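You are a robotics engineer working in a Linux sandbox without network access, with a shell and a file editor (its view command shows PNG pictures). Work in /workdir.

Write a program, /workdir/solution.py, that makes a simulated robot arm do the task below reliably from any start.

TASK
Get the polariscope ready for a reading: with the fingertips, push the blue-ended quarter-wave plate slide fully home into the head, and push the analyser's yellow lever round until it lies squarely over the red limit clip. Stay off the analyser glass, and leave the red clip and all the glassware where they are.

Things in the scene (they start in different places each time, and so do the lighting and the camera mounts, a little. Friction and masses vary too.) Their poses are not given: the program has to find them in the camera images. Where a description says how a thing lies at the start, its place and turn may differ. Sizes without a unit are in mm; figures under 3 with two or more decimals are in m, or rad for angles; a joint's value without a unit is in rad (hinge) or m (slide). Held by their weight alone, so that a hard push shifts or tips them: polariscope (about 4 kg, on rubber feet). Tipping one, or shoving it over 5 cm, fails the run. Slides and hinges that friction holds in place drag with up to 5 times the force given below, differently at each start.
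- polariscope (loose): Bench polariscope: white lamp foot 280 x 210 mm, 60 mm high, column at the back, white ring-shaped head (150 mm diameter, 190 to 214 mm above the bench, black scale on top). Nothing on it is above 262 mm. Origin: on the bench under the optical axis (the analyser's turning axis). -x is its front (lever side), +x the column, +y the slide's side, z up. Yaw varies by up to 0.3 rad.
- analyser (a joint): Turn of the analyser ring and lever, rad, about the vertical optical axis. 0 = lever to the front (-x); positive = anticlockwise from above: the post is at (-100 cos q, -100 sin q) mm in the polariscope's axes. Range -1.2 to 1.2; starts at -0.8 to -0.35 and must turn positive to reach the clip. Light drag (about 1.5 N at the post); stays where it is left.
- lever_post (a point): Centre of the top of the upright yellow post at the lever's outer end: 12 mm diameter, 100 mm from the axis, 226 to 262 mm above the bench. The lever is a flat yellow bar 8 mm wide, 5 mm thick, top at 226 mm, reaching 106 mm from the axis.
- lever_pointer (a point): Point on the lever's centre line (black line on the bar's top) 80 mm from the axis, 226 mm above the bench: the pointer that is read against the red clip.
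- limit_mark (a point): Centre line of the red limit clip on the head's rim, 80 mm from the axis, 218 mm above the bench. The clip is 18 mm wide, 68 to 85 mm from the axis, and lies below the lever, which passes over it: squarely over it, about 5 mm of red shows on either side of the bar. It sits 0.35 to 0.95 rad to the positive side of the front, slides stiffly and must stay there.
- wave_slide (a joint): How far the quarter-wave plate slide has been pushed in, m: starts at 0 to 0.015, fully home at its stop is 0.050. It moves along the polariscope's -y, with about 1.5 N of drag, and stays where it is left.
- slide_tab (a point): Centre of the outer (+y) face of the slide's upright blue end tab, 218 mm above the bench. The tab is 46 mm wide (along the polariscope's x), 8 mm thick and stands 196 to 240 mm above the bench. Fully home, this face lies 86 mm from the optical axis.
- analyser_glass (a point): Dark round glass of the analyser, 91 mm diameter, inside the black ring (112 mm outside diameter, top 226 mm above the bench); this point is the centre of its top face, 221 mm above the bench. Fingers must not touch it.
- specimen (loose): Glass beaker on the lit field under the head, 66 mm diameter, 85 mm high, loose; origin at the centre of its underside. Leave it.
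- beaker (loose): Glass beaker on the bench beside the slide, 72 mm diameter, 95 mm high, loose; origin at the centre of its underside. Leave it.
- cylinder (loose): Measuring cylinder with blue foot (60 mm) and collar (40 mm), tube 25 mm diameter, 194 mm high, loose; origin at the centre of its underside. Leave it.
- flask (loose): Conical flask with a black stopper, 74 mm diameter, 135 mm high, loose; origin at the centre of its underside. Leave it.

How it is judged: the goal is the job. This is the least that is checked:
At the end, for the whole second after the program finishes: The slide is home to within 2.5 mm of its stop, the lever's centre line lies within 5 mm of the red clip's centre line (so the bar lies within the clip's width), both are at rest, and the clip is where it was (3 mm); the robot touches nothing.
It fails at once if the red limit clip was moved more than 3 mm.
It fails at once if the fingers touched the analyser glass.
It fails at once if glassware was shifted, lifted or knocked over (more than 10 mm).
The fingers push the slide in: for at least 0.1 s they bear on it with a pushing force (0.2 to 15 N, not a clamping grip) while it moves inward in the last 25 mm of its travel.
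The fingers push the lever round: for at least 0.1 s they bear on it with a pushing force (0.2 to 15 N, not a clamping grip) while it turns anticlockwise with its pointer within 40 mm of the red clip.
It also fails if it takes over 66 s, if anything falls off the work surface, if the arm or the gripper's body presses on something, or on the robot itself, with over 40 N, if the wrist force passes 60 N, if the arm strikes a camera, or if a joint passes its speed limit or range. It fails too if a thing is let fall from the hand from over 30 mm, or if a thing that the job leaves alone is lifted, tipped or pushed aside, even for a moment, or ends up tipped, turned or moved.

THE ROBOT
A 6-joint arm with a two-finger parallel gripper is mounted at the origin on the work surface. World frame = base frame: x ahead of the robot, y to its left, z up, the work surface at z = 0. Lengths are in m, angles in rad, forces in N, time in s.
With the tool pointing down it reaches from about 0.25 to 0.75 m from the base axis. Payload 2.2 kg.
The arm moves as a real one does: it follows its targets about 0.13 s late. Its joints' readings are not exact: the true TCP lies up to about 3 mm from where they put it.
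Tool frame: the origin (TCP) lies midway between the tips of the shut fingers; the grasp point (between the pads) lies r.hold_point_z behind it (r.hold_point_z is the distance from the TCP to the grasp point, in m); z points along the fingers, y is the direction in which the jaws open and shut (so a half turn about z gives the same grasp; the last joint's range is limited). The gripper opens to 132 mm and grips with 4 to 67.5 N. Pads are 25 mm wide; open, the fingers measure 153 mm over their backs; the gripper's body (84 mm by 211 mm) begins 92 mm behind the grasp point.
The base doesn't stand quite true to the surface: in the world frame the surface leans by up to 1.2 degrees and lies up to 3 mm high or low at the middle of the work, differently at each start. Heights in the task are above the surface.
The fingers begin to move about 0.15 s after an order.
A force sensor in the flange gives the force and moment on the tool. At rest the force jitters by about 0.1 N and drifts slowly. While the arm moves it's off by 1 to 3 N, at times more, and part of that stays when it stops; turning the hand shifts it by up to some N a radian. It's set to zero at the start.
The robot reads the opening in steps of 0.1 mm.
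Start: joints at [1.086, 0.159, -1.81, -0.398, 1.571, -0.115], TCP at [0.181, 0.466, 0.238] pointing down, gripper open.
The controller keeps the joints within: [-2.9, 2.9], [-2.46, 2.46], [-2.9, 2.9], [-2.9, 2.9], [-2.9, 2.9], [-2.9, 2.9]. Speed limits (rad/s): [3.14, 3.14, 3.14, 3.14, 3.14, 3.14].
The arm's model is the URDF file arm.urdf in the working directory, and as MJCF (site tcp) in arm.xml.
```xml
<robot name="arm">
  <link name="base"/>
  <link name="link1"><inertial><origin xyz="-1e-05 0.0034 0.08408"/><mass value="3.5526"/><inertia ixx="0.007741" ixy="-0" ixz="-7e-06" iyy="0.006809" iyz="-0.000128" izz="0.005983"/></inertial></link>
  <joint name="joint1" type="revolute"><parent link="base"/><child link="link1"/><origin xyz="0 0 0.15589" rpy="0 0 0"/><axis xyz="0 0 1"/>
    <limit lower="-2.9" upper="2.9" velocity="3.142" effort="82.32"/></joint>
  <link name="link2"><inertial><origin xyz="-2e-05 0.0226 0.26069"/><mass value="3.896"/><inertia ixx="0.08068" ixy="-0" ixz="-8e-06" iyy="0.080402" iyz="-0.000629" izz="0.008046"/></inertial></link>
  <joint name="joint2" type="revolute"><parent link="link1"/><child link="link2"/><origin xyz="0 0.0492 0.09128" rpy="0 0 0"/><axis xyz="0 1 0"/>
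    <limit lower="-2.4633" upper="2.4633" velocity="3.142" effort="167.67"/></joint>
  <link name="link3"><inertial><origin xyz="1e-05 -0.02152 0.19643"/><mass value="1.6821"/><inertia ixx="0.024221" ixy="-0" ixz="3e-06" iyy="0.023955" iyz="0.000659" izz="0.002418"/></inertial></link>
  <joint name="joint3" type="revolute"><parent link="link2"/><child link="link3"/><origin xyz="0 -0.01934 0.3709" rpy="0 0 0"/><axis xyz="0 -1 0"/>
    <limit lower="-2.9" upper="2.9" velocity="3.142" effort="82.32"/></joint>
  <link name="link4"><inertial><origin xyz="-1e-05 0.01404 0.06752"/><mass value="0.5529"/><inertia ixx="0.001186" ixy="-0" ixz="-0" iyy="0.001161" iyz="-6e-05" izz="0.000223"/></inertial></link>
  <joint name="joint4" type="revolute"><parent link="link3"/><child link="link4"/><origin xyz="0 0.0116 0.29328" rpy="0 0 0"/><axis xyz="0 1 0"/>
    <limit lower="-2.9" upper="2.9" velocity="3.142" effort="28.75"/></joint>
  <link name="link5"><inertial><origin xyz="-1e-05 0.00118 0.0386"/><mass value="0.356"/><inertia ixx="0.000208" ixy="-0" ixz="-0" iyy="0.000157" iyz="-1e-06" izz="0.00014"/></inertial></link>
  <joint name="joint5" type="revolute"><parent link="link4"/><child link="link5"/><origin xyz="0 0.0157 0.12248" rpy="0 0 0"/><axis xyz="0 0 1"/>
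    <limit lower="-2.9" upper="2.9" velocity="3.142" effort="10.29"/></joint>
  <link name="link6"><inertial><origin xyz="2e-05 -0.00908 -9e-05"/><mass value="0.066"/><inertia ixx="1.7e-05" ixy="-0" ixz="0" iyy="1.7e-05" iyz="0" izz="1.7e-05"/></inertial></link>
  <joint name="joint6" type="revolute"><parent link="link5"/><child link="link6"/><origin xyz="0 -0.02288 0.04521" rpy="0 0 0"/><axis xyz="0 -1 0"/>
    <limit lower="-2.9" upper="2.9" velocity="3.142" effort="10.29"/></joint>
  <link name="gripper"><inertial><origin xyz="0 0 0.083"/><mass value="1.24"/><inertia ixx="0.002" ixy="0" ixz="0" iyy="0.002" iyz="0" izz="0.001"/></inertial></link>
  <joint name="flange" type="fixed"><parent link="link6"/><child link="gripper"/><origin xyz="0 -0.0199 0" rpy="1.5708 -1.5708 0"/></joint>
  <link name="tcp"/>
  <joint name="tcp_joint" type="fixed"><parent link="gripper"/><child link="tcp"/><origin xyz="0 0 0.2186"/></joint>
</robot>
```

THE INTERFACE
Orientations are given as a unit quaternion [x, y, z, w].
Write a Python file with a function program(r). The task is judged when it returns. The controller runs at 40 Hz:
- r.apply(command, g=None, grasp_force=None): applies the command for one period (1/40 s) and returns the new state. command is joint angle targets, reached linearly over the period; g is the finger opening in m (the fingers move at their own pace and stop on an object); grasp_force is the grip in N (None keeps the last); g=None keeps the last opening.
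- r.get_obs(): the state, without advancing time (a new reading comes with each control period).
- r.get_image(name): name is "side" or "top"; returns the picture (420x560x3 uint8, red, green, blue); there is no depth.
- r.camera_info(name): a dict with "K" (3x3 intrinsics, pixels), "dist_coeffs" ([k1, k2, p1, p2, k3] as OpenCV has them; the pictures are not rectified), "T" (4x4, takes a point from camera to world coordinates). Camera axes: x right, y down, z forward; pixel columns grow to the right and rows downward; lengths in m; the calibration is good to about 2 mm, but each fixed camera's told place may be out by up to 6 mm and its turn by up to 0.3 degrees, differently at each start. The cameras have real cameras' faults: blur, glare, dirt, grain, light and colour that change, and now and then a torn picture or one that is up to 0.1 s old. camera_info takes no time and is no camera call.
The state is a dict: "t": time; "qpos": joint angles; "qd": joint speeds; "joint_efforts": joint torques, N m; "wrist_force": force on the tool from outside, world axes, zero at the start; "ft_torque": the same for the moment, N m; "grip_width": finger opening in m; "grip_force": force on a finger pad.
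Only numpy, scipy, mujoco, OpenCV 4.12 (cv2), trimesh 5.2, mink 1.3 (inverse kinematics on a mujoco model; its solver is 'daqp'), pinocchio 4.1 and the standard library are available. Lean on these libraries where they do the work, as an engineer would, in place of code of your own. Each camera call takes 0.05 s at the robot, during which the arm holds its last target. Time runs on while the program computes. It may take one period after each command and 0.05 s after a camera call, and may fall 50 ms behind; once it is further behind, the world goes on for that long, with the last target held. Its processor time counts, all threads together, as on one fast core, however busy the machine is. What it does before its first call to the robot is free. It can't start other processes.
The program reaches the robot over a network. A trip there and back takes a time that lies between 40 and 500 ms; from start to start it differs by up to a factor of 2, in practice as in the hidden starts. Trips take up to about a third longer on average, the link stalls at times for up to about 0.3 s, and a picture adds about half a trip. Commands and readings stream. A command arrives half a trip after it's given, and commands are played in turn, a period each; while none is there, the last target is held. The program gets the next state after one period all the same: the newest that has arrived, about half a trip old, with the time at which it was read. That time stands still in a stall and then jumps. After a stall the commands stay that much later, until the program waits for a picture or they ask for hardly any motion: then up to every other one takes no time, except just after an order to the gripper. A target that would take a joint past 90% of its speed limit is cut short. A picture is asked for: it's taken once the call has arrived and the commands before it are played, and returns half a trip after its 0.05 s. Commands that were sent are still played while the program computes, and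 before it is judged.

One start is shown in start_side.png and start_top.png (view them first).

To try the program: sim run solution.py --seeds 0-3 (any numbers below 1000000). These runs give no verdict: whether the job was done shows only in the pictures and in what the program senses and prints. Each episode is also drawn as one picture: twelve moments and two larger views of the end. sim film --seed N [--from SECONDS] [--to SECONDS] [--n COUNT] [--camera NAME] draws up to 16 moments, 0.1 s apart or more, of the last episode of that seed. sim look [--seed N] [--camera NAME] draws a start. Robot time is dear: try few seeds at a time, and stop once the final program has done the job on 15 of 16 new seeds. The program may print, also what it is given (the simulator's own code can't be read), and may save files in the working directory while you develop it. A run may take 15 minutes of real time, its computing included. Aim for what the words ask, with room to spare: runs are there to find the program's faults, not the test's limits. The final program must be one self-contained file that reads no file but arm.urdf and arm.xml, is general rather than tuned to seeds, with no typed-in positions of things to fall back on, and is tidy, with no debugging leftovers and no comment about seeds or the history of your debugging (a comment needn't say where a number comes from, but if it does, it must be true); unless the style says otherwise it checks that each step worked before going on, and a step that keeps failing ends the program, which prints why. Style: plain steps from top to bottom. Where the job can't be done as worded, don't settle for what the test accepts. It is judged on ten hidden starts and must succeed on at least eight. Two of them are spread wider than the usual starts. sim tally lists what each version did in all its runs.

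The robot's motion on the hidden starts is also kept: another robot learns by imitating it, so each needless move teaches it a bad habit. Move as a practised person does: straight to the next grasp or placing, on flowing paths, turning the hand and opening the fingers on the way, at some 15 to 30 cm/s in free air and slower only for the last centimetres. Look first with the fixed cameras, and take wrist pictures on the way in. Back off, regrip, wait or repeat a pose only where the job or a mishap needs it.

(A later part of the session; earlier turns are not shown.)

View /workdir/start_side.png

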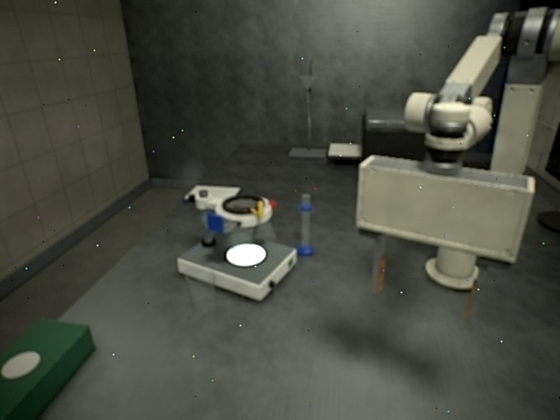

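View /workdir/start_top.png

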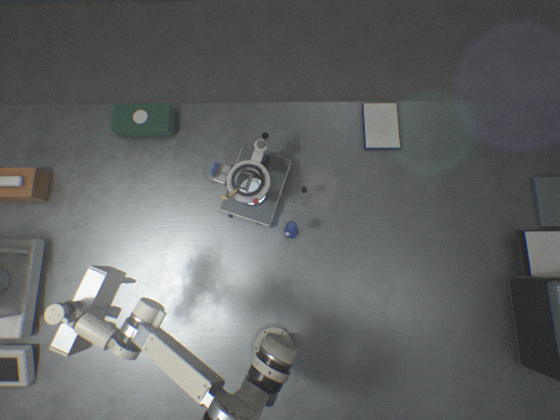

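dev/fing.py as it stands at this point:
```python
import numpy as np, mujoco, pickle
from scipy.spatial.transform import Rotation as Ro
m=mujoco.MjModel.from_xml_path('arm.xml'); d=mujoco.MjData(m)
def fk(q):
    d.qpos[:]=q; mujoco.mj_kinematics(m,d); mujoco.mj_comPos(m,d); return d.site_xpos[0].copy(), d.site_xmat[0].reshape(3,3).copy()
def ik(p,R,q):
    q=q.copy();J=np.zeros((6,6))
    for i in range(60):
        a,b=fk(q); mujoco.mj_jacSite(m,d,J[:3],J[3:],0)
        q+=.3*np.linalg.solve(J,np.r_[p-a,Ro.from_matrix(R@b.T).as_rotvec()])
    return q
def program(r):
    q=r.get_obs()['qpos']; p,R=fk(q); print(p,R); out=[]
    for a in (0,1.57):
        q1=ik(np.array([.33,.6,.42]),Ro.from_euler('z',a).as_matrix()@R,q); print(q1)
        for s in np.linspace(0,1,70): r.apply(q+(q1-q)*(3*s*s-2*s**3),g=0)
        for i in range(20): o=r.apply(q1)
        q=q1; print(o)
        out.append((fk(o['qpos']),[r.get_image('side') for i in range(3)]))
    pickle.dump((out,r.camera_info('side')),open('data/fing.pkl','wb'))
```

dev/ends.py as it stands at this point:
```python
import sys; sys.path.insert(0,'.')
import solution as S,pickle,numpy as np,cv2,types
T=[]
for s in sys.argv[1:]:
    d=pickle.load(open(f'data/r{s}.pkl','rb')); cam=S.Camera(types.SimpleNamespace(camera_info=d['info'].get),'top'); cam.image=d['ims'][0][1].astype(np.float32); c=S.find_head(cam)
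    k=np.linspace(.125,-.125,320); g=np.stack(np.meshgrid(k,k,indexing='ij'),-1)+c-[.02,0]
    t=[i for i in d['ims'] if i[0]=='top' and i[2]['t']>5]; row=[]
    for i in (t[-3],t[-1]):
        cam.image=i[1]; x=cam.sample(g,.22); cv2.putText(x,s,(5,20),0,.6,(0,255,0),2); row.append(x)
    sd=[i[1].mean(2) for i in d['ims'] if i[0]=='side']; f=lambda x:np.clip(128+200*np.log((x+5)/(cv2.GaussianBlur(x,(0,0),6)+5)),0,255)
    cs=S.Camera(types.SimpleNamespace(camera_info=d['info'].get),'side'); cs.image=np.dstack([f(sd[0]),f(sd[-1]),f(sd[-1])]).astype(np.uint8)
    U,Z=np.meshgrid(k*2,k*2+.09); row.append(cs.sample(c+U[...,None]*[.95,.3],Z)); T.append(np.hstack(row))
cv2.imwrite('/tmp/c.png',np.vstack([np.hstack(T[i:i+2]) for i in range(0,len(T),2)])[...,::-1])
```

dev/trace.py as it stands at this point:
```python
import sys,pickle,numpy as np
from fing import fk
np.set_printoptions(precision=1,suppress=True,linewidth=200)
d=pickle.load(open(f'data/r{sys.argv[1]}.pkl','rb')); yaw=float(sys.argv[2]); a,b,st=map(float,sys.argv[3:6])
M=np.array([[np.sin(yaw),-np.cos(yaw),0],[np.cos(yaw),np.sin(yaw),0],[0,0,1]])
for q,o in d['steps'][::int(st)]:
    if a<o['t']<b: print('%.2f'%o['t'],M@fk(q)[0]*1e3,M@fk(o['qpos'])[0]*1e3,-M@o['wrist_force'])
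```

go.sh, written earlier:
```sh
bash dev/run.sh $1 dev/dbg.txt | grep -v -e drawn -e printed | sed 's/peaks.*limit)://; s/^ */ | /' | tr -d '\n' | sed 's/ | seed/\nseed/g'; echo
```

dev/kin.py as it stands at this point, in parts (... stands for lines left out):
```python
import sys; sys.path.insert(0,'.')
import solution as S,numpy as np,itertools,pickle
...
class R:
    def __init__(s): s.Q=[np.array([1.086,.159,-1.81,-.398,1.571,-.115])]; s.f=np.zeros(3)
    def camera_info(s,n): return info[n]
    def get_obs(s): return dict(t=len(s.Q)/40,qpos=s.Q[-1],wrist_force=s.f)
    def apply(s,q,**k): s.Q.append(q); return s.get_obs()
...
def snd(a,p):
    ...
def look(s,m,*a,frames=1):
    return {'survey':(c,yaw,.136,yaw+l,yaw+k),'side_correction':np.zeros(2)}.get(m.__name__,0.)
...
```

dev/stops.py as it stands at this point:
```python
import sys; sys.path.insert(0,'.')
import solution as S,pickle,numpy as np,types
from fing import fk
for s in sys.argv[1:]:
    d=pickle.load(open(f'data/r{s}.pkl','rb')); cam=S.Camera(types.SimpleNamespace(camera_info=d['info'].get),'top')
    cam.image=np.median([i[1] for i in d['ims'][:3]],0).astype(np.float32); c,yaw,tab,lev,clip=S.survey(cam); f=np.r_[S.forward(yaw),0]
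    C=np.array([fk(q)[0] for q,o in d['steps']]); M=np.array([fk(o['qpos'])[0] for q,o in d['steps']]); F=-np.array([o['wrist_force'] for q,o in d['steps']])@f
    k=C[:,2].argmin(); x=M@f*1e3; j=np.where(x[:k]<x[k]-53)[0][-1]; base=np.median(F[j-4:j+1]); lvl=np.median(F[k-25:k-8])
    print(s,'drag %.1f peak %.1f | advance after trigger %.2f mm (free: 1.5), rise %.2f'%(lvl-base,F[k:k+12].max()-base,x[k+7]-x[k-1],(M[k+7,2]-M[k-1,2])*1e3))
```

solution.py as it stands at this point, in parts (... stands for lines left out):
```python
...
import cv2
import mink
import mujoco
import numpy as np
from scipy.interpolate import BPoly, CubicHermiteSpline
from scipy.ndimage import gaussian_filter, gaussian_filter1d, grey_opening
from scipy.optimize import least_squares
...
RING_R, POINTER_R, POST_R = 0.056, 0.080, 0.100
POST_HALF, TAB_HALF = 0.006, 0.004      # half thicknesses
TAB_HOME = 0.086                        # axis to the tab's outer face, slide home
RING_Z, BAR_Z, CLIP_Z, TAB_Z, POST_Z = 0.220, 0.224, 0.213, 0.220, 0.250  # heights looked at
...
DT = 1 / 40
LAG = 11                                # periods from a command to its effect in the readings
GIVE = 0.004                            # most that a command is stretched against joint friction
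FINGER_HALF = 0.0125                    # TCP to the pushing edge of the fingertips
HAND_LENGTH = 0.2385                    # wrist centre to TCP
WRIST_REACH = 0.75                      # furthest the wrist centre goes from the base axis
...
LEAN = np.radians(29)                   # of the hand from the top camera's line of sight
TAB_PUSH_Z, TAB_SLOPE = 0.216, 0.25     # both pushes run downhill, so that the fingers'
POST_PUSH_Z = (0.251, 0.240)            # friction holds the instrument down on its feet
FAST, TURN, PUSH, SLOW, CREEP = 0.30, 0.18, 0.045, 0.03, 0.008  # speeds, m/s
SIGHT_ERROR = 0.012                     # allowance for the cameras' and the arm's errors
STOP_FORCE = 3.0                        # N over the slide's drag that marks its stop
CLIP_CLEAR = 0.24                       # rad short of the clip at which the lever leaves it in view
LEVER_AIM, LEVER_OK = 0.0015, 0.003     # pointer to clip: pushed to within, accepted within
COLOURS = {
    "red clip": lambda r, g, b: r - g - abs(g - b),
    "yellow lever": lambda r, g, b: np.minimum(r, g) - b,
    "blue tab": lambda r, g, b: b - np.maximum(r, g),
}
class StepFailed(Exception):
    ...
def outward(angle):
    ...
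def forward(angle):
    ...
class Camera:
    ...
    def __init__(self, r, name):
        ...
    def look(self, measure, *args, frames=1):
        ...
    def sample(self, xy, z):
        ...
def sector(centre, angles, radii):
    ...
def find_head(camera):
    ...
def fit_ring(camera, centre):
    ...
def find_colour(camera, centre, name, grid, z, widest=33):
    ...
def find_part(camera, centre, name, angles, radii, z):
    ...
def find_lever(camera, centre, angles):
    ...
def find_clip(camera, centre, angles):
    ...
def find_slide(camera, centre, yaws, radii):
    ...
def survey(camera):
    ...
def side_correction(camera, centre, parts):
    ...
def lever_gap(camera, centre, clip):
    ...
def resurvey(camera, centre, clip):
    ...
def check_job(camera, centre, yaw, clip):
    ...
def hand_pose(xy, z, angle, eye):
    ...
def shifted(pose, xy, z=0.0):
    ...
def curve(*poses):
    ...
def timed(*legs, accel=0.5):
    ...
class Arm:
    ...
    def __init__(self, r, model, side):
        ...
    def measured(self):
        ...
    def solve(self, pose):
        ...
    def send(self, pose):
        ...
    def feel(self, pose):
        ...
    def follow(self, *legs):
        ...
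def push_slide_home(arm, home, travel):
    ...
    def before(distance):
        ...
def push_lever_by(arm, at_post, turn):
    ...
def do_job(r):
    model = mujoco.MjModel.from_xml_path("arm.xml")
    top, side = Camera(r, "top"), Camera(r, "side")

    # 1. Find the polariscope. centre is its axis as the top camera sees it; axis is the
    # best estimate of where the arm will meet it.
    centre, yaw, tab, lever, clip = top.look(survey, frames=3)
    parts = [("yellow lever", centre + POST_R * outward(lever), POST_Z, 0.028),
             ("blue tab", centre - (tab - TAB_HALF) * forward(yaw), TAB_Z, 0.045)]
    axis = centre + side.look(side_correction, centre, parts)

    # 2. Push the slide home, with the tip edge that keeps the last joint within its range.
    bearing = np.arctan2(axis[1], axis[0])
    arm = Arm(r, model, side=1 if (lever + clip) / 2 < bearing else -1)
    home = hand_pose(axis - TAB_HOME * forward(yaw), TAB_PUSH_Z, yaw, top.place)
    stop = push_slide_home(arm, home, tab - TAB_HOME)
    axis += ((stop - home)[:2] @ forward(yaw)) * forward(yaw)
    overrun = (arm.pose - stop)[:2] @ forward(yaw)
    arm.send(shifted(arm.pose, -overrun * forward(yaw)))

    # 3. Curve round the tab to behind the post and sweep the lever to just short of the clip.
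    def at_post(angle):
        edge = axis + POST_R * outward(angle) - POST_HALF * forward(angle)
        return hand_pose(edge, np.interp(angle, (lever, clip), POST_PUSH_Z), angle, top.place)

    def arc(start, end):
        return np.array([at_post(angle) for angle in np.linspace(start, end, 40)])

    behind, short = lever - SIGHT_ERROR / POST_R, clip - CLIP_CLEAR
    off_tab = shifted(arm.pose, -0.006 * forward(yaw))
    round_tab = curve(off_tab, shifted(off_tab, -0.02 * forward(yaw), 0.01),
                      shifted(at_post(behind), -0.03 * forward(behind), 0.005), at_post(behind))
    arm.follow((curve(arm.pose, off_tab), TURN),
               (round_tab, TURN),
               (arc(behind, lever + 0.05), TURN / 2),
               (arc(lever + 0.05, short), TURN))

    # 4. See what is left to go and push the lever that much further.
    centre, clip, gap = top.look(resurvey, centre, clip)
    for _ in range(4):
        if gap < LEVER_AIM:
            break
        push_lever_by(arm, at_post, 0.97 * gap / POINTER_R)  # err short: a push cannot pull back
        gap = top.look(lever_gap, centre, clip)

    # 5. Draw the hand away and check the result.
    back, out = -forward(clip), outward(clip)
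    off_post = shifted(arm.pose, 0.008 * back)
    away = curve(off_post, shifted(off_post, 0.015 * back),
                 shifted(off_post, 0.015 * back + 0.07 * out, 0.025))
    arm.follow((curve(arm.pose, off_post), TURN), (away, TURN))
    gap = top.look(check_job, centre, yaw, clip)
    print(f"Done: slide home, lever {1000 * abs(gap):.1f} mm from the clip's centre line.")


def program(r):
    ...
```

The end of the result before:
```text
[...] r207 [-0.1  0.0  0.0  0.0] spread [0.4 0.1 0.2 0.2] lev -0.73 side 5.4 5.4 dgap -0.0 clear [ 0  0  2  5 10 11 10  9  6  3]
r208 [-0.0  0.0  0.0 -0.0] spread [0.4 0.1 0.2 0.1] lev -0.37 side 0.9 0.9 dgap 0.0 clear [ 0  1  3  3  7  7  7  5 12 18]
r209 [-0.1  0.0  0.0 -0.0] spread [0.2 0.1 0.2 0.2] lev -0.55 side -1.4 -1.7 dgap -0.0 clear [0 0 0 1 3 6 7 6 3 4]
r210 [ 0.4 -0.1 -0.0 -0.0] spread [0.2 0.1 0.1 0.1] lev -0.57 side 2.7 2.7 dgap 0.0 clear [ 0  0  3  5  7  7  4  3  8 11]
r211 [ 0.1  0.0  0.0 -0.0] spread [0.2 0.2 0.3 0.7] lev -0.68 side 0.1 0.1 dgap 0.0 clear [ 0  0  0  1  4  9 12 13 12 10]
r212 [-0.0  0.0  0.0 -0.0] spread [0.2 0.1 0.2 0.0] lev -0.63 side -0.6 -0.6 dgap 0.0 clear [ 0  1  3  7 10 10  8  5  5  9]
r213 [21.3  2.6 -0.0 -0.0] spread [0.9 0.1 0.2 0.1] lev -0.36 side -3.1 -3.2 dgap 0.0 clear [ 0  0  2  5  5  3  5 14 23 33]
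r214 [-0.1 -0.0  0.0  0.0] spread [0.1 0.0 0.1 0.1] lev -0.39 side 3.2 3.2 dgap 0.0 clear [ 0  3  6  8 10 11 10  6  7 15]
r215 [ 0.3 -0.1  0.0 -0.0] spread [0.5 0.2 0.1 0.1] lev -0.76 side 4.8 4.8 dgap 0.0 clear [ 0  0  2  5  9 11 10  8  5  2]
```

```bash
cd /workdir; python3 - <<'E'
s=open('solution.py').read()
a='''shifted(off_tab, -0.02 * forward(yaw), 0.01),
                      shifted(at_post(behind), -0.03 * forward(behind), 0.005), at_post(behind))'''
assert a in s
s=s.replace(a,'''shifted(off_tab, -0.03 * forward(yaw), 0.025),
                      shifted(at_post(behind), -0.03 * forward(behind), 0.025), at_post(behind))''')
open('solution.py','w').write(s)
s=open('dev/kin.py').read().replace("'side_correction':","'resurvey':(c,yaw+k,.0198),'side_correction':")
open('dev/kin.py','w').write(s)
E
cat > dev/clear.py <<'E'
import sys; sys.path.insert(0,'.')
exec(open('dev/kin.py').read().split('for c in')[0])
from fing import fk
c=np.array([.6,0]);k=.6
box=np.stack(np.meshgrid(np.linspace(-.0125,.0125,9),np.linspace(-.0105,.0105,9),np.linspace(-.05,0,15)),-1).reshape(-1,3)
for yaw in(-.7,0,.7):
  for l in(-.8,-.6,-.35):
    r=R(); S.print=lambda *a:0; S.program(r); P=[fk(q) for q in r.Q]; j=np.argmin([p[2] for p,_ in P])
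    M=np.array([np.r_[-S.outward(yaw),0],np.r_[-S.forward(yaw),0],[0,0,1]]); L=[(p-np.r_[c,0]+box@Rm.T)@M.T for p,Rm in P[j:j+50:3]]
    print(yaw,l,[int(np.linalg.norm(np.maximum(abs(x-[0,.082,.218])-[.023,.004,.022],0),axis=1).min()*1e3) for x in L])
E
python3 dev/clear.py; python3 dev/kin.py | grep -A1 '!!'; md5sum solution.py; bash dev/go.sh 213; bash dev/go.sh 300-307; python3 dev/ends.py $(seq 300 307)
```

View /tmp/c.png

```text
-0.7 -0.8 [0, 0, 2, 6, 11, 16, 18, 18, 18, 19, 19, 19, 19, 15, 11, 11, 14]
-0.7 -0.6 [0, 0, 2, 6, 11, 15, 16, 16, 16, 16, 19, 21, 20, 21, 24, 28, 31]
-0.7 -0.35 [0, 0, 2, 6, 11, 14, 13, 11, 12, 17, 23, 27, 33, 39, 43, 47, 51]
0 -0.8 [0, 1, 5, 10, 14, 17, 18, 18, 19, 19, 19, 19, 18, 13, 10, 11, 15]
0 -0.6 [0, 1, 5, 10, 14, 16, 16, 16, 16, 17, 19, 20, 19, 22, 25, 29, 32]
0 -0.35 [0, 1, 5, 10, 13, 14, 12, 11, 14, 19, 24, 29, 36, 41, 45, 48, 52]
0.7 -0.8 [0, 1, 5, 10, 14, 17, 18, 18, 18, 19, 19, 19, 18, 15, 9, 8, 11]
0.7 -0.6 [0, 1, 5, 10, 14, 16, 16, 16, 16, 17, 17, 17, 16, 19, 23, 26, 29]
0.7 -0.35 [0, 1, 5, 10, 13, 14, 12, 11, 13, 17, 21, 26, 34, 39, 42, 45, 48]
   !! -0.8 0.95 ['Stopped: the arm cannot reach [ 0.339 -0.098  0.245].'] [-0.28 -0.26 -2.86 -1.64  1.37  0.1 ]
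   !! -0.35 0.95 ['Stopped: the arm cannot reach [ 0.339 -0.098  0.245].'] [-0.28 -0.26 -2.86 -1.64  1.37  0.1 ]
   !! -0.8 0.35 ['Stopped: the arm cannot reach [ 0.339 -0.098  0.245].'] [-0.28 -0.26 -2.86 -1.64  1.37  0.1 ]
[ 0.5  -0.25] 0.95 [-2.86 -1.81 -1.64  0.36  2.57]
cf5f6cba19038a60d2154a87603af772  solution.py

seed 213: ran (13.69 s) | {'wrist_N': 8.82, 'joint_speed': 0.33} | find_slide 127.3 | survey [ 0.622  0.006 -0.333  0.127 -0.361  0.514] | side_correction [-3.1 -1. ] | push_slide_home -0.4 t 6.20 side 1 | lever_gap 19.9 | resurvey shift [-0.1  0. ] clip 0.1 | rad [-1 -2  1 -1 -2  0  2  2  1  0 -1  0] | lever_gap 2.1 | rad [1 2 2 1 0 0 0 0] | lever_gap -0.9 | find_slide 90.6 | lever_gap -0.8 | Done: slide home, lever 0.8 mm from the clip's centre line. | 1 run

seed 300: ran (15.58 s, 0.06 s of it while the program computed) | {'wrist_N': 16.52, 'joint_speed': 0.6} | find_slide 136.2 | survey [ 0.693  0.079  0.281  0.136 -0.484  0.888] | side_correction [-0.9 -0.4] | push_slide_home -1.3 t 6.84 side -1 | lever_gap 24.5 | resurvey shift [ 0.1 -0.1] clip 0.8 | rad [-1 -1 -1 -1 -1  0  2  2  2  1  1  1] | lever_gap 2.6 | rad [ 1  2  2  1  1  1 -1 -1 -1] | lever_gap -0.8 | find_slide 87.1 | lever_gap -1.5 | Done: slide home, lever 1.5 mm from the clip's centre line.
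seed 301: ran (13.3 s, 0.05 s of it while the program computed) | {'wrist_N': 18.86, 'joint_speed': 0.6} | find_slide 124.2 | survey [ 0.604 -0.061  0.455  0.124 -0.705  0.724] | side_correction [0.9 0.3] | push_slide_home -4.9 t 5.30 side -1 | lever_gap 20.9 | resurvey shift [-0.1 -0.2] clip 0.5 | rad [0 0 0 0 0 1 2 0 0 0 0] | lever_gap 1.7 | rad [0 2 1 0 0 0 1 0] | lever_gap -0.1 | find_slide 83.8 | lever_gap -0.7 | Done: slide home, lever 0.7 mm from the clip's centre line.
seed 302: ran (13.95 s) | {'wrist_N': 29.17, 'joint_speed': 0.57} | find_slide 132.4 | survey [ 0.546 -0.096  0.139  0.132 -0.49   0.578] | side_correction [-1.7 -0.4] | push_slide_home -3.0 t 6.41 side -1 | lever_gap 21.8 | resurvey shift [-0.1  0.1] clip 0.5 | rad [ 4  0 -1 -1 -1 -1  2  1  1  0  0] | lever_gap 0.6 | find_slide 85.1 | lever_gap -0.4 | Done: slide home, lever 0.4 mm from the clip's centre line.
seed 303: ran (14.25 s, 0.06 s of it while the program computed) | {'wrist_N': 13.04, 'joint_speed': 0.42} | find_slide 130.7 | survey [ 0.593 -0.152 -0.299  0.131 -0.485  0.596] | side_correction [-2.7 -0.7] | push_slide_home -2.1 t 6.92 side -1 | lever_gap 25.0 | resurvey shift [ 0.3 -0.3] clip 0.0 | rad [-1 -1 -2 -2 -2  0  2  1  1  0  0  0] | lever_gap 0.9 | find_slide 87.4 | lever_gap 0.8 | Done: slide home, lever 0.8 mm from the clip's centre line.
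seed 304: ran (15.37 s, 0.05 s of it while the program computed) | {'wrist_N': 16.23, 'joint_speed': 0.41} | find_slide 130.8 | survey [ 0.554  0.063 -0.182  0.131 -0.772  0.9  ] | side_correction [-1.8 -0.5] | push_slide_home 6.7 t 7.51 side 1 | lever_gap 23.8 | resurvey shift [ 0.5 -0.3] clip -0.7 | rad [-1 -3 -3 -2  0  1  1  1  1  1  1] | lever_gap 1.4 | find_slide 90.2 | lever_gap 1.3 | Done: slide home, lever 1.3 mm from the clip's centre line.
seed 305: ran (14.64 s, 0.05 s of it while the program computed) | {'wrist_N': 14.05, 'joint_speed': 0.46} | find_slide 125.4 | survey [ 0.584 -0.024  0.267  0.125 -0.573  0.426] | side_correction [-2.3 -0.6] | push_slide_home 3.3 t 6.71 side -1 | lever_gap 22.0 | resurvey shift [0.1 0.1] clip 0.2 | rad [ 3 -1  0  0  0  0  1  1  1  0  0  0  0] | lever_gap 1.2 | find_slide 85.3 | lever_gap 1.2 | Done: slide home, lever 1.2 mm from the clip's centre line.
seed 306: ran (14.57 s, 0.06 s of it while the program computed) | {'wrist_N': 24.45, 'joint_speed': 0.56} | find_slide 126.0 | survey [ 0.647  0.022  0.682  0.126 -0.718  0.986] | side_correction [-1.6 -0.6] | push_slide_home -0.2 t 6.16 side -1 | lever_gap 25.4 | resurvey shift [ 0.1 -0. ] clip -0.3 | rad [ 0  0 -1  0  0  0  2  1  1  1  1  1] | lever_gap 1.1 | find_slide 85.9 | lever_gap 1.2 | Done: slide home, lever 1.2 mm from the clip's centre line.
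seed 307: ran (14.52 s) | {'wrist_N': 13.05, 'joint_speed': 0.59} | find_slide 126.3 | survey [ 0.587 -0.046  0.194  0.126 -0.733  0.806] | side_correction [0.1 0. ] | push_slide_home 6.0 t 6.73 side -1 | lever_gap 23.1 | resurvey shift [-0.2 -0. ] clip 0.3 | rad [ 0  0  0 -1  0  0  1  0  0  0  0  0] | lever_gap 1.5 | find_slide 84.9 | lever_gap 1.6 | Done: slide home, lever 1.6 mm from the clip's centre line. | 8 run
```

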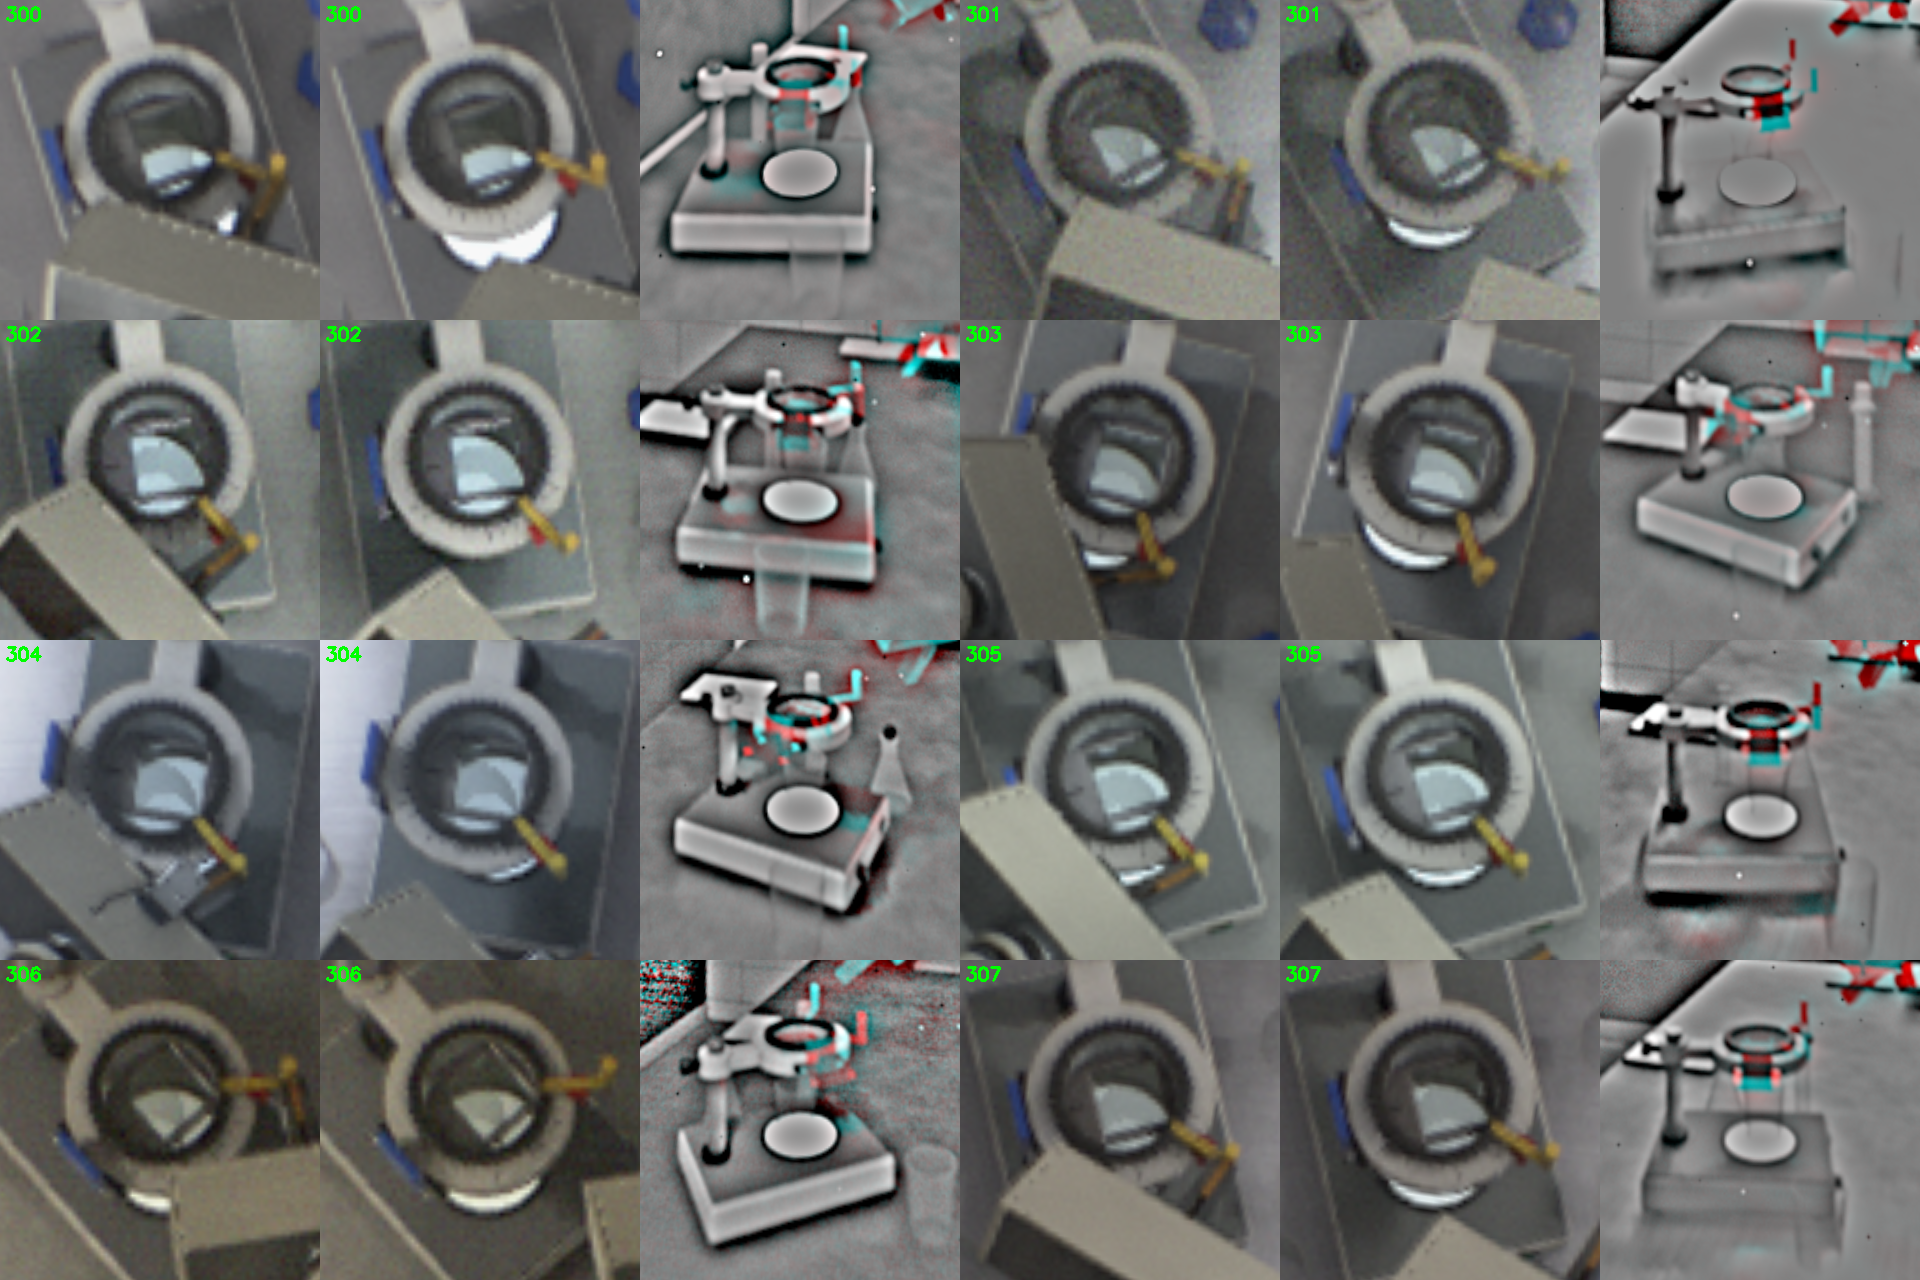

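```bash
cd /workdir; bash dev/go.sh 308-313; sim run solution.py --seeds 314-315 | tee /tmp/p.txt; python3 dev/stops.py $(seq 300 313); python3 dev/trace.py 302 .139 6.1 7.2 3; python3 dev/ends.py $(seq 308 313); python3 - <<'E'
import solution as S,pickle,numpy as np,cv2,types,re
row=[]
for s in (306,301,300):
    d=pickle.load(open(f'data/r{s}.pkl','rb')); r=types.SimpleNamespace(camera_info=d['info'].get); cam=S.Camera(r,'top'); sd=S.Camera(r,'side')
    cam.image=d['ims'][0][1].astype(np.float32); c,_,_,_,clip=S.survey(cam); sd.image=d['ims'][-1][1]
    k=np.linspace(.06,-.06,384); U,Z=np.meshgrid(k,k+.225); row.append(sd.sample(c+.08*S.outward(clip)+U[...,None]*[.95,.3],Z)[...,::-1])
for f in re.findall(r'picture: (\S+)',open('/tmp/p.txt').read()): row.append(cv2.resize(cv2.imread(f)[790:950,220:380],(384,384),interpolation=cv2.INTER_CUBIC))
cv2.imwrite('/tmp/c.png',np.vstack([cv2.imread('/tmp/c.png'),np.hstack(row)]))
E
md5sum solution.py; sed -n '15,50p;255,440p' solution.py
```

View /tmp/c.png

```text

seed 308: ran (15.16 s, 0.05 s of it while the program computed) | {'wrist_N': 17.69, 'joint_speed': 0.44} | find_slide 123.3 | survey [ 0.684 -0.052  0.045  0.123 -0.639  0.497] | side_correction [0.2 0.1] | push_slide_home -1.5 t 6.98 side -1 | lever_gap 26.5 | resurvey shift [0.6 0.2] clip 0.1 | rad [ 2 -2 -2 -2 -2  0  1  0  0  0  0  0] | lever_gap 2.4 | rad [1 1 0 0 0 0 0 0] | lever_gap 0.4 | find_slide 86.6 | lever_gap 0.2 | Done: slide home, lever 0.2 mm from the clip's centre line.
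seed 309: ran (13.96 s, 0.07 s of it while the program computed) | {'wrist_N': 10.76, 'joint_speed': 0.53} | find_slide 130.6 | survey [ 0.481 -0.172 -0.451  0.131 -0.648  0.915] | side_correction [-4.  -0.6] | push_slide_home -2.2 t 6.31 side -1 | lever_gap 20.2 | resurvey shift [ 0.1 -0.2] clip 0.4 | rad [-2 -2  0  0  0  1  1  1  0  0  0] | lever_gap 0.8 | find_slide 86.9 | lever_gap -0.0 | Done: slide home, lever 0.0 mm from the clip's centre line.
seed 310: ran (13.96 s, 0.07 s of it while the program computed) | {'wrist_N': 15.2, 'joint_speed': 0.44} | find_slide 132.9 | survey [ 0.53   0.066  0.235  0.133 -0.514  0.427] | side_correction [-4.6 -1. ] | push_slide_home 0.2 t 6.62 side -1 | lever_gap 24.5 | resurvey shift [ 0.4 -0. ] clip 0.4 | rad [ 4  0 -1  0 -1 -1  0  0  0  0  0  0] | lever_gap 0.3 | find_slide 87.3 | lever_gap -0.1 | Done: slide home, lever 0.1 mm from the clip's centre line.
seed 311: ran (14.33 s) | {'wrist_N': 17.29, 'joint_speed': 0.6} | find_slide 124.3 | survey [ 0.602 -0.025  0.361  0.124 -0.735  0.955] | side_correction [-5.9 -1.7] | push_slide_home 3.2 t 6.35 side -1 | lever_gap 21.0 | resurvey shift [-0.  -0.3] clip 0.1 | rad [-1 -1 -1  0 -1  0  2  2  1  1  0  0] | lever_gap 1.1 | find_slide 85.1 | lever_gap 0.5 | Done: slide home, lever 0.5 mm from the clip's centre line.
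seed 312: ran (13.36 s) | {'wrist_N': 15.15, 'joint_speed': 0.34} | find_slide 133.9 | survey [ 0.547  0.01  -0.538  0.134 -0.566  0.526] | side_correction [4.3 1.1] | push_slide_home -5.1 t 5.83 side 1 | lever_gap 17.7 | resurvey shift [-0.2  0.5] clip 0.8 | rad [-1  0 -3 -4 -3  0  3  2  1  0  0  0] | lever_gap 1.1 | find_slide 86.1 | lever_gap 1.0 | Done: slide home, lever 1.0 mm from the clip's centre line.
seed 313: ran (14.42 s) | {'wrist_N': 11.01, 'joint_speed': 0.56} | find_slide 130.0 | survey [ 0.688 -0.023  0.292  0.13  -0.359  0.497] | side_correction [-2.  -0.8] | push_slide_home 3.2 t 6.61 side -1 | lever_gap 23.7 | resurvey shift [-0. -0.] clip 0.4 | rad [ 0 -2  0  1  0 -1  0  0  0  0  1  1] | lever_gap 1.6 | rad [0 0 0 0 1 1 0 0] | lever_gap -0.0 | find_slide 85.7 | lever_gap -0.2 | Done: slide home, lever 0.2 mm from the clip's centre line. | 6 run
seed 314: ran (13.41 s)
  peaks (forces smoothed over 0.04 s; joint_speed as a share of its limit): {'wrist_N': 9.8, 'joint_speed': 0.42}
  printed:
    Done: slide home, lever 0.1 mm from the clip's centre line.
seed 315: ran (12.95 s)
  peaks (forces smoothed over 0.04 s; joint_speed as a share of its limit): {'wrist_N': 16.85, 'joint_speed': 0.58}
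  printed:
    Done: slide home, lever 1.5 mm from the clip's centre line.
seed 314 drawn, picture: /workdir/pics/film_74_314.png
seed 315 drawn, picture: /workdir/pics/film_74_315.png
2 run
300 drag 5.7 peak 12.9 | advance after trigger 0.15 mm (free: 1.5), rise -0.03
301 drag 5.6 peak 14.9 | advance after trigger 0.17 mm (free: 1.5), rise -0.13
302 drag 7.1 peak 19.9 | advance after trigger 0.23 mm (free: 1.5), rise -0.13
303 drag 7.0 peak 11.4 | advance after trigger 0.05 mm (free: 1.5), rise -0.00
304 drag 6.5 peak 15.2 | advance after trigger 0.17 mm (free: 1.5), rise 0.06
305 drag 2.8 peak 11.1 | advance after trigger 0.23 mm (free: 1.5), rise -0.13
306 drag 4.1 peak 20.7 | advance after trigger 0.36 mm (free: 1.5), rise -0.26
307 drag 2.7 peak 10.1 | advance after trigger 0.12 mm (free: 1.5), rise -0.05
308 drag 7.6 peak 14.3 | advance after trigger 0.16 mm (free: 1.5), rise 0.07
309 drag 3.7 peak 10.5 | advance after trigger 0.15 mm (free: 1.5), rise 0.03
310 drag 7.0 peak 10.7 | advance after trigger -0.00 mm (free: 1.5), rise -0.06
311 drag 6.1 peak 13.4 | advance after trigger 0.12 mm (free: 1.5), rise -0.11
312 drag 4.4 peak 13.1 | advance after trigger 0.17 mm (free: 1.5), rise 0.07
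313 drag 2.8 peak 8.6 | advance after trigger 0.10 mm (free: 1.5), rise -0.11
6.16 [ 75.7 525.5 209.4] [ 69.9 525.5 211.5] [ 6.7  6.6 -6.6]
6.22 [ 76.3 525.5 209.2] [ 70.4 525.6 211.3] [ 7.1  6.7 -7. ]
6.31 [ 76.9 525.4 209.1] [ 71.  525.8 211.2] [ 8.   7.2 -5.9]
6.38 [ 77.5 525.3 208.9] [ 71.4 526.  211.1] [11.   9.4 -8. ]
6.46 [ 71.2 525.1 208.9] [ 71.5 526.1 211.1] [12.6 10.8 -9.5]
6.53 [ 69.7 525.  208.9] [ 71.5 526.1 211. ] [ 14.   11.5 -10.8]
6.61 [ 65.7 524.8 209.7] [ 71.6 526.2 211. ] [ 16.9  13.2 -12.7]
6.67 [ 60.8 523.8 213.8] [ 71.7 526.2 210.9] [ 18.5  14.1 -14. ]
6.76 [ 56.3 520.9 220.7] [ 71.8 526.3 210.9] [ 20.6  15.2 -15.6]
6.83 [ 54.1 515.5 228.5] [ 71.8 526.3 210.8] [ 21.3  15.6 -16.7]
6.90 [ 54.4 508.9 235.6] [ 71.7 526.3 210.8] [ 15.8  12.2 -12.7]
6.97 [ 56.4 501.7 241.5] [ 71.3 526.1 210.7] [ 8.3  3.8 -7. ]
7.06 [ 59.8 494.4 246.3] [ 70.1 523.8 208.9] [-1.1  2.1 -0.3]
7.12 [ 64.4 487.5 250. ] [ 67.7 521.3 207.5] [0.2 3.2 0.6]
cf5f6cba19038a60d2154a87603af772  solution.py
from scipy.ndimage import gaussian_filter, gaussian_filter1d, grey_opening
from scipy.optimize import least_squares

# The polariscope
RING_R, POINTER_R, POST_R = 0.056, 0.080, 0.100
POST_HALF, TAB_HALF = 0.006, 0.004      # half thicknesses
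TAB_HOME = 0.086                        # axis to the tab's outer face, slide home
RING_Z, BAR_Z, CLIP_Z, TAB_Z, POST_Z = 0.220, 0.224, 0.213, 0.220, 0.250  # heights looked at

# The robot
DT = 1 / 40
LAG = 11                                # periods from a command to its effect in the readings
GIVE = 0.004                            # most that a command is stretched against joint friction
FINGER_HALF = 0.0125                    # TCP to the pushing edge of the fingertips
HAND_LENGTH = 0.2385                    # wrist centre to TCP
WRIST_REACH = 0.75                      # furthest the wrist centre goes from the base axis

# The pushes
LEAN = np.radians(29)                   # of the hand from the top camera's line of sight
TAB_PUSH_Z, TAB_SLOPE = 0.216, 0.25     # both pushes run downhill, so that the fingers'
POST_PUSH_Z = (0.251, 0.240)            # friction holds the instrument down on its feet
FAST, TURN, PUSH, SLOW, CREEP = 0.30, 0.18, 0.045, 0.03, 0.008  # speeds, m/s
SIGHT_ERROR = 0.012                     # allowance for the cameras' and the arm's errors
STOP_FORCE = 3.0                        # N over the slide's drag that marks its stop
CLIP_CLEAR = 0.24                       # rad short of the clip at which the lever leaves it in view
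LEVER_AIM, LEVER_OK = 0.0015, 0.003     # pointer to clip: pushed to within, accepted within

COLOURS = {
    "red clip": lambda r, g, b: r - g - abs(g - b),
    "yellow lever": lambda r, g, b: np.minimum(r, g) - b,
    "blue tab": lambda r, g, b: b - np.maximum(r, g),
}


class StepFailed(Exception):
    """A step did not work; the message says why."""
class Arm:
    """Moves the shut fingers through poses; side (1 or -1) picks the tip edge that pushes."""

    def __init__(self, r, model, side):
        self.r, self.side = r, side
        self.config = mink.Configuration(model)
        self.task = mink.FrameTask("tcp", "site", position_cost=1.0, orientation_cost=0.3)
        self.limits = [mink.ConfigurationLimit(model, min_distance_from_limits=0.03)]
        self.to_edge = mink.SE3.from_translation(np.array([-side * FINGER_HALF, 0, 0]))
        self.obs = r.get_obs()
        self.q = self.obs["qpos"]
        self.pose = self.measured()
        self.trail, self.trim = [self.pose], 0.0

    def measured(self):
        """The pose according to the latest joint readings."""
        self.config.update(self.obs["qpos"])
        frame = (self.config.get_transform_frame_to_world("tcp", "site") @ self.to_edge).as_matrix()
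        x, y = self.side * frame[:2, 1]
        return np.r_[frame[:3, 3], np.arctan2(y, x), -HAND_LENGTH * frame[:2, 2]]

    def solve(self, pose):
        """Joint angles for a pose. Near full stretch the lean gives way to the arm's reach."""
        wrist = pose[:2] + pose[4:]
        reach = np.linalg.norm(wrist)
        wrist *= 1 - 0.015 * np.logaddexp(0, (reach - WRIST_REACH) / 0.015) / reach
        slant = (pose[:2] - wrist) / HAND_LENGTH
        z = np.append(slant, -np.sqrt(1 - slant @ slant))
        y = self.side * np.cross(np.append(forward(pose[3]), 0), z)
        y /= np.linalg.norm(y)
        rotation = mink.SO3.from_matrix(np.column_stack([np.cross(y, z), y, z]))
        edge = mink.SE3.from_rotation_and_translation(rotation, pose[:3])
        self.task.set_target(edge @ self.to_edge.inverse())
        self.config.update(self.q)
        for _ in range(20):
            if np.linalg.norm(self.task.compute_error(self.config)) < 2e-5:
                return self.config.q
            step = mink.solve_ik(self.config, [self.task], 1.0, "daqp", 1e-5, limits=self.limits)
            self.config.integrate_inplace(step, 1.0)
        raise StepFailed(f"the arm cannot reach {pose[:3].round(3)}")

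    def send(self, pose):
        """Command a pose, trimmed sideways where joint friction keeps the hand off its track."""
        read_at = self.obs["t"]
        self.pose, self.trail = pose, self.trail[-2 * LAG:] + [pose]
        self.q = self.solve(shifted(pose, self.trim * outward(pose[3])))
        self.obs = self.r.apply(self.q, g=0.0, grasp_force=30)
        if self.obs["t"] != read_at:
            errors = (self.trail - self.measured())[:, :2]
            nearest = np.linalg.norm(errors, axis=1).argmin()
            off_track = errors[nearest] @ outward(self.trail[nearest][3])
            self.trim = np.clip(0.99 * self.trim + 0.07 * off_track, -GIVE, GIVE)

    def feel(self, pose):
        """Send a pose and hold it until a new reading has come, so as not to push on blindly."""
        read_at = self.obs["t"]
        while self.obs["t"] == read_at:
            self.send(pose)

    def follow(self, *legs):
        """Move along the legs and let the arm catch up with its target."""
        for pose in timed(*legs):
            self.send(pose)
        for _ in range(6):
            self.send(self.pose)


def push_slide_home(arm, home, travel):
    """Swing in behind the tab and push until the stop is felt; returns the pose measured there.

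    home is the pose expected at the stop, travel how far the slide stands out.
    """
    ahead = forward(home[3])

    def before(distance):
        return shifted(home, -distance * ahead, TAB_SLOPE * distance)

    lined_up, near = before(travel + 0.08), before(travel + SIGHT_ERROR)
    midway = shifted((arm.pose + lined_up) / 2, [0, 0], 0.04)
    path = timed((curve(arm.pose, midway, lined_up, near), FAST),
                 (curve(near, before(SIGHT_ERROR)), PUSH),
                 (curve(before(SIGHT_ERROR), before(-1.7 * SIGHT_ERROR)), CREEP))
    pushes = []
    for pose in path:
        if not pushes and np.linalg.norm((home - arm.measured())[:2]) > 1.8 * SIGHT_ERROR:
            arm.send(pose)
            continue
        arm.feel(pose)
        pushes.append(-arm.obs["wrist_force"][:2] @ ahead)
        if len(pushes) > 6 and min(pushes[-2:]) > np.median(pushes[:-2]) + STOP_FORCE:
            return arm.measured()
    arm.follow((curve(arm.pose, near), TURN))
    raise StepFailed("the slide's stop was not felt")


def push_lever_by(arm, at_post, turn):
    """Push on round until the joint readings show this turn, making up for the arm's give.

    at_post gives the pose that holds the lever at an angle.
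    """
    arm.feel(arm.pose)
    start, sent = arm.measured(), [arm.pose[3]] * LAG
    ahead = forward(sent[0] + turn / 2)
    furthest = sent[0] + turn + GIVE / POST_R
    for _ in range(80):
        left = turn - (arm.measured() - start)[:2] @ ahead / POST_R
        if left * POST_R < 0.0005:
            return
        under_way = sent[-1] - sent[-LAG]
        step = np.clip(0.25 * (left - under_way), 0, SLOW * DT / POST_R)
        sent.append(min(sent[-1] + step, furthest))
        arm.feel(at_post(sent[-1]))


# ---------------------------------------------------------------- the job

def do_job(r):
    model = mujoco.MjModel.from_xml_path("arm.xml")
    top, side = Camera(r, "top"), Camera(r, "side")

    # 1. Find the polariscope. centre is its axis as the top camera sees it; axis is the
    # best estimate of where the arm will meet it.
    centre, yaw, tab, lever, clip = top.look(survey, frames=3)
    parts = [("yellow lever", centre + POST_R * outward(lever), POST_Z, 0.028),
             ("blue tab", centre - (tab - TAB_HALF) * forward(yaw), TAB_Z, 0.045)]
    axis = centre + side.look(side_correction, centre, parts)

    # 2. Push the slide home, with the tip edge that keeps the last joint within its range.
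    bearing = np.arctan2(axis[1], axis[0])
    arm = Arm(r, model, side=1 if (lever + clip) / 2 < bearing else -1)
    home = hand_pose(axis - TAB_HOME * forward(yaw), TAB_PUSH_Z, yaw, top.place)
    stop = push_slide_home(arm, home, tab - TAB_HOME)
    axis += ((stop - home)[:2] @ forward(yaw)) * forward(yaw)
    overrun = (arm.pose - stop)[:2] @ forward(yaw)
    arm.send(shifted(arm.pose, -overrun * forward(yaw)))

    # 3. Curve round the tab to behind the post and sweep the lever to just short of the clip.
    def at_post(angle):
        edge = axis + POST_R * outward(angle) - POST_HALF * forward(angle)
        return hand_pose(edge, np.interp(angle, (lever, clip), POST_PUSH_Z), angle, top.place)

    def arc(start, end):
        return np.array([at_post(angle) for angle in np.linspace(start, end, 40)])

    behind, short = lever - SIGHT_ERROR / POST_R, clip - CLIP_CLEAR
    off_tab = shifted(arm.pose, -0.006 * forward(yaw))
    round_tab = curve(off_tab, shifted(off_tab, -0.03 * forward(yaw), 0.025),
                      shifted(at_post(behind), -0.03 * forward(behind), 0.025), at_post(behind))
    arm.follow((curve(arm.pose, off_tab), TURN),
               (round_tab, TURN),
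               (arc(behind, lever + 0.05), TURN / 2),
               (arc(lever + 0.05, short), TURN))

    # 4. See what is left to go and push the lever that much further.
    centre, clip, gap = top.look(resurvey, centre, clip)
    for _ in range(4):
        if gap < LEVER_AIM:
            break
        push_lever_by(arm, at_post, 0.97 * gap / POINTER_R)  # err short: a push cannot pull back
        gap = top.look(lever_gap, centre, clip)

    # 5. Draw the hand away and check the result.
    back, out = -forward(clip), outward(clip)
    off_post = shifted(arm.pose, 0.008 * back)
    away = curve(off_post, shifted(off_post, 0.015 * back),
                 shifted(off_post, 0.015 * back + 0.07 * out, 0.025))
    arm.follow((curve(arm.pose, off_post), TURN), (away, TURN))
    gap = top.look(check_job, centre, yaw, clip)
    print(f"Done: slide home, lever {1000 * abs(gap):.1f} mm from the clip's centre line.")


def program(r):
    try:
        do_job(r)
    except StepFailed as error:
        print(f"Stopped: {error}.")
```

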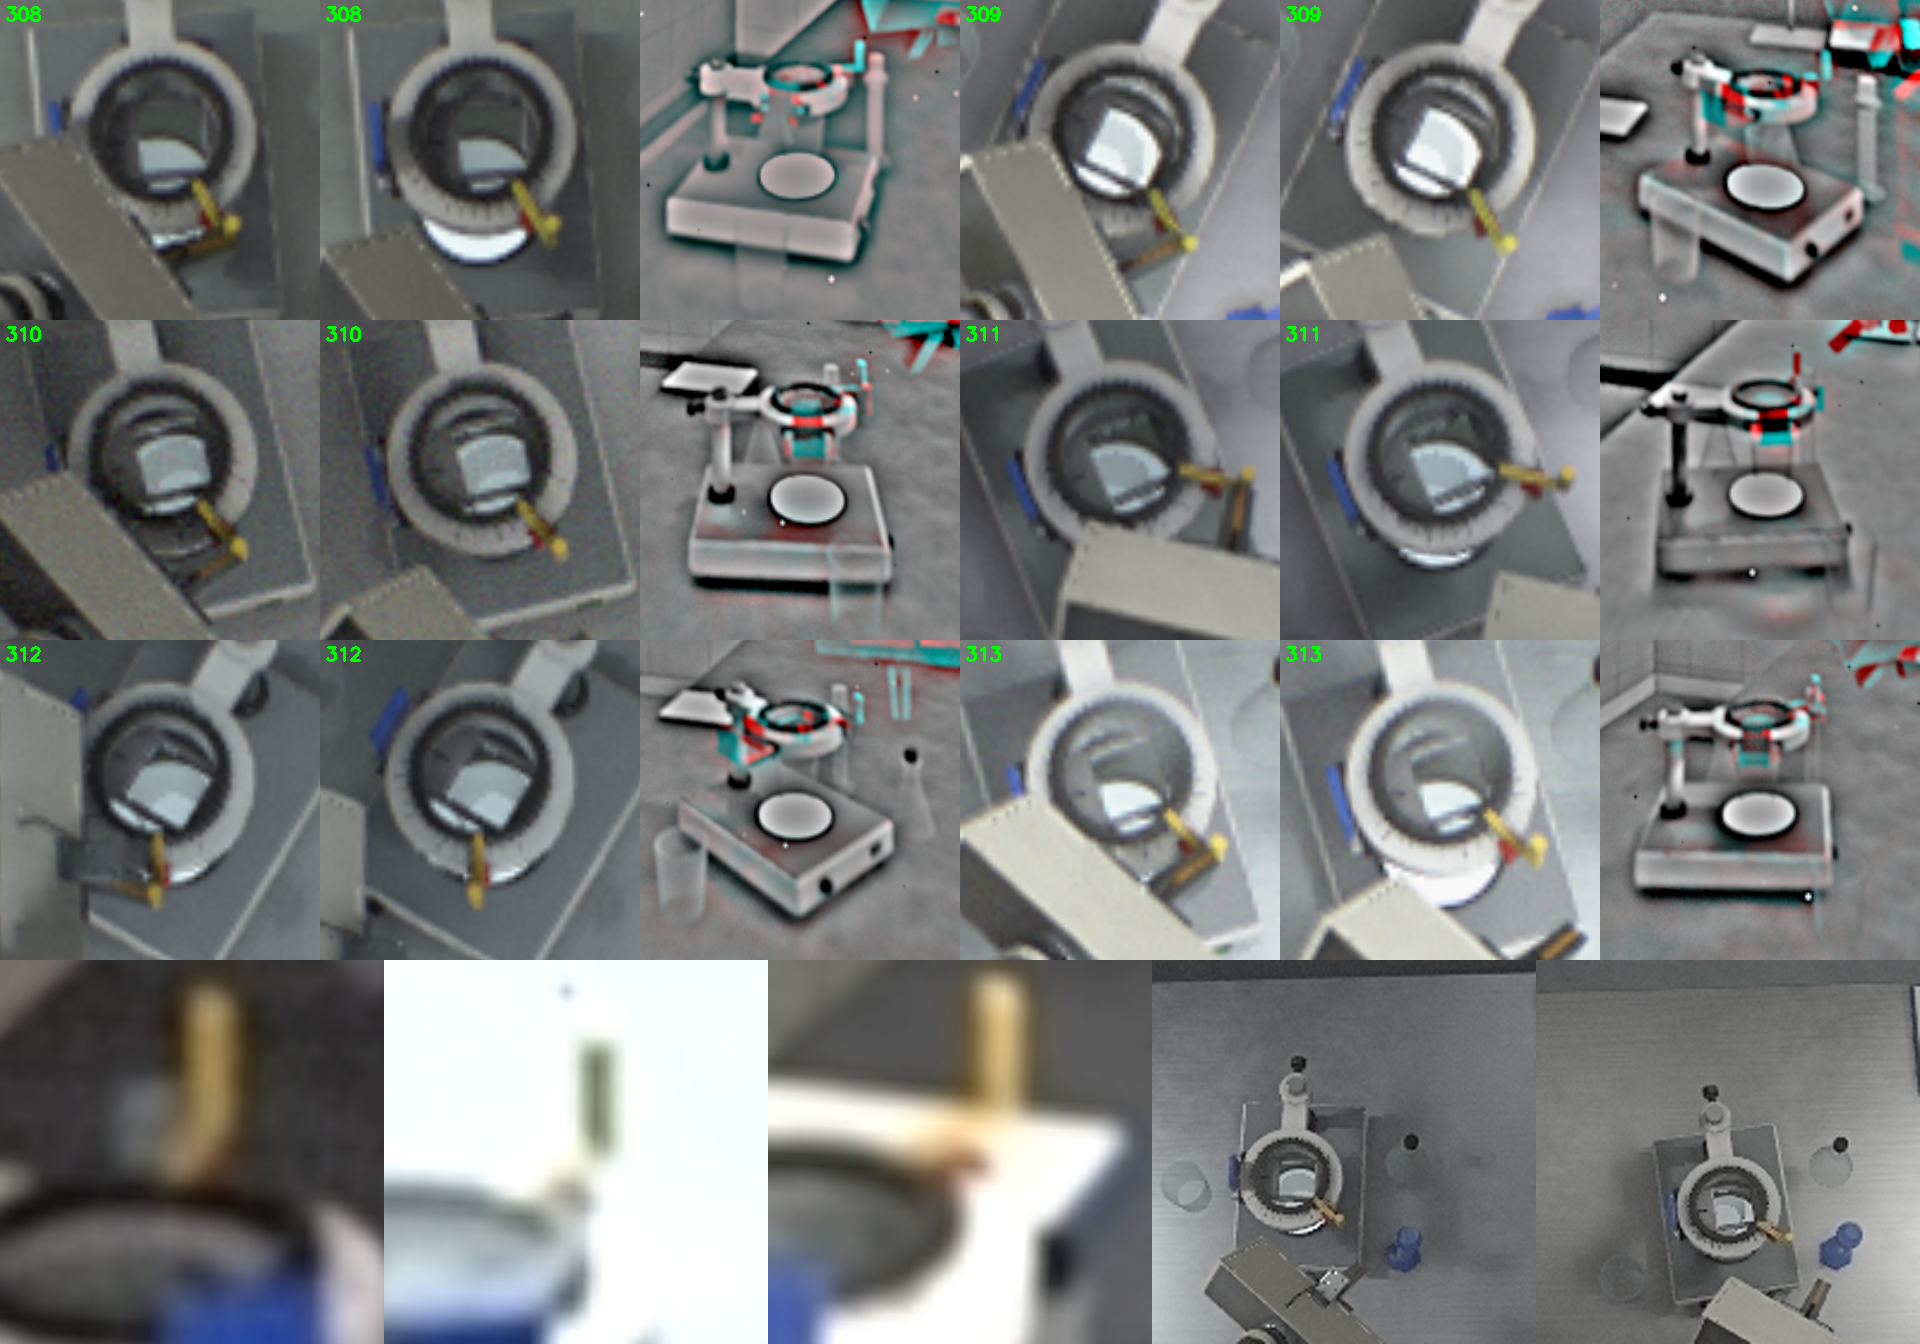

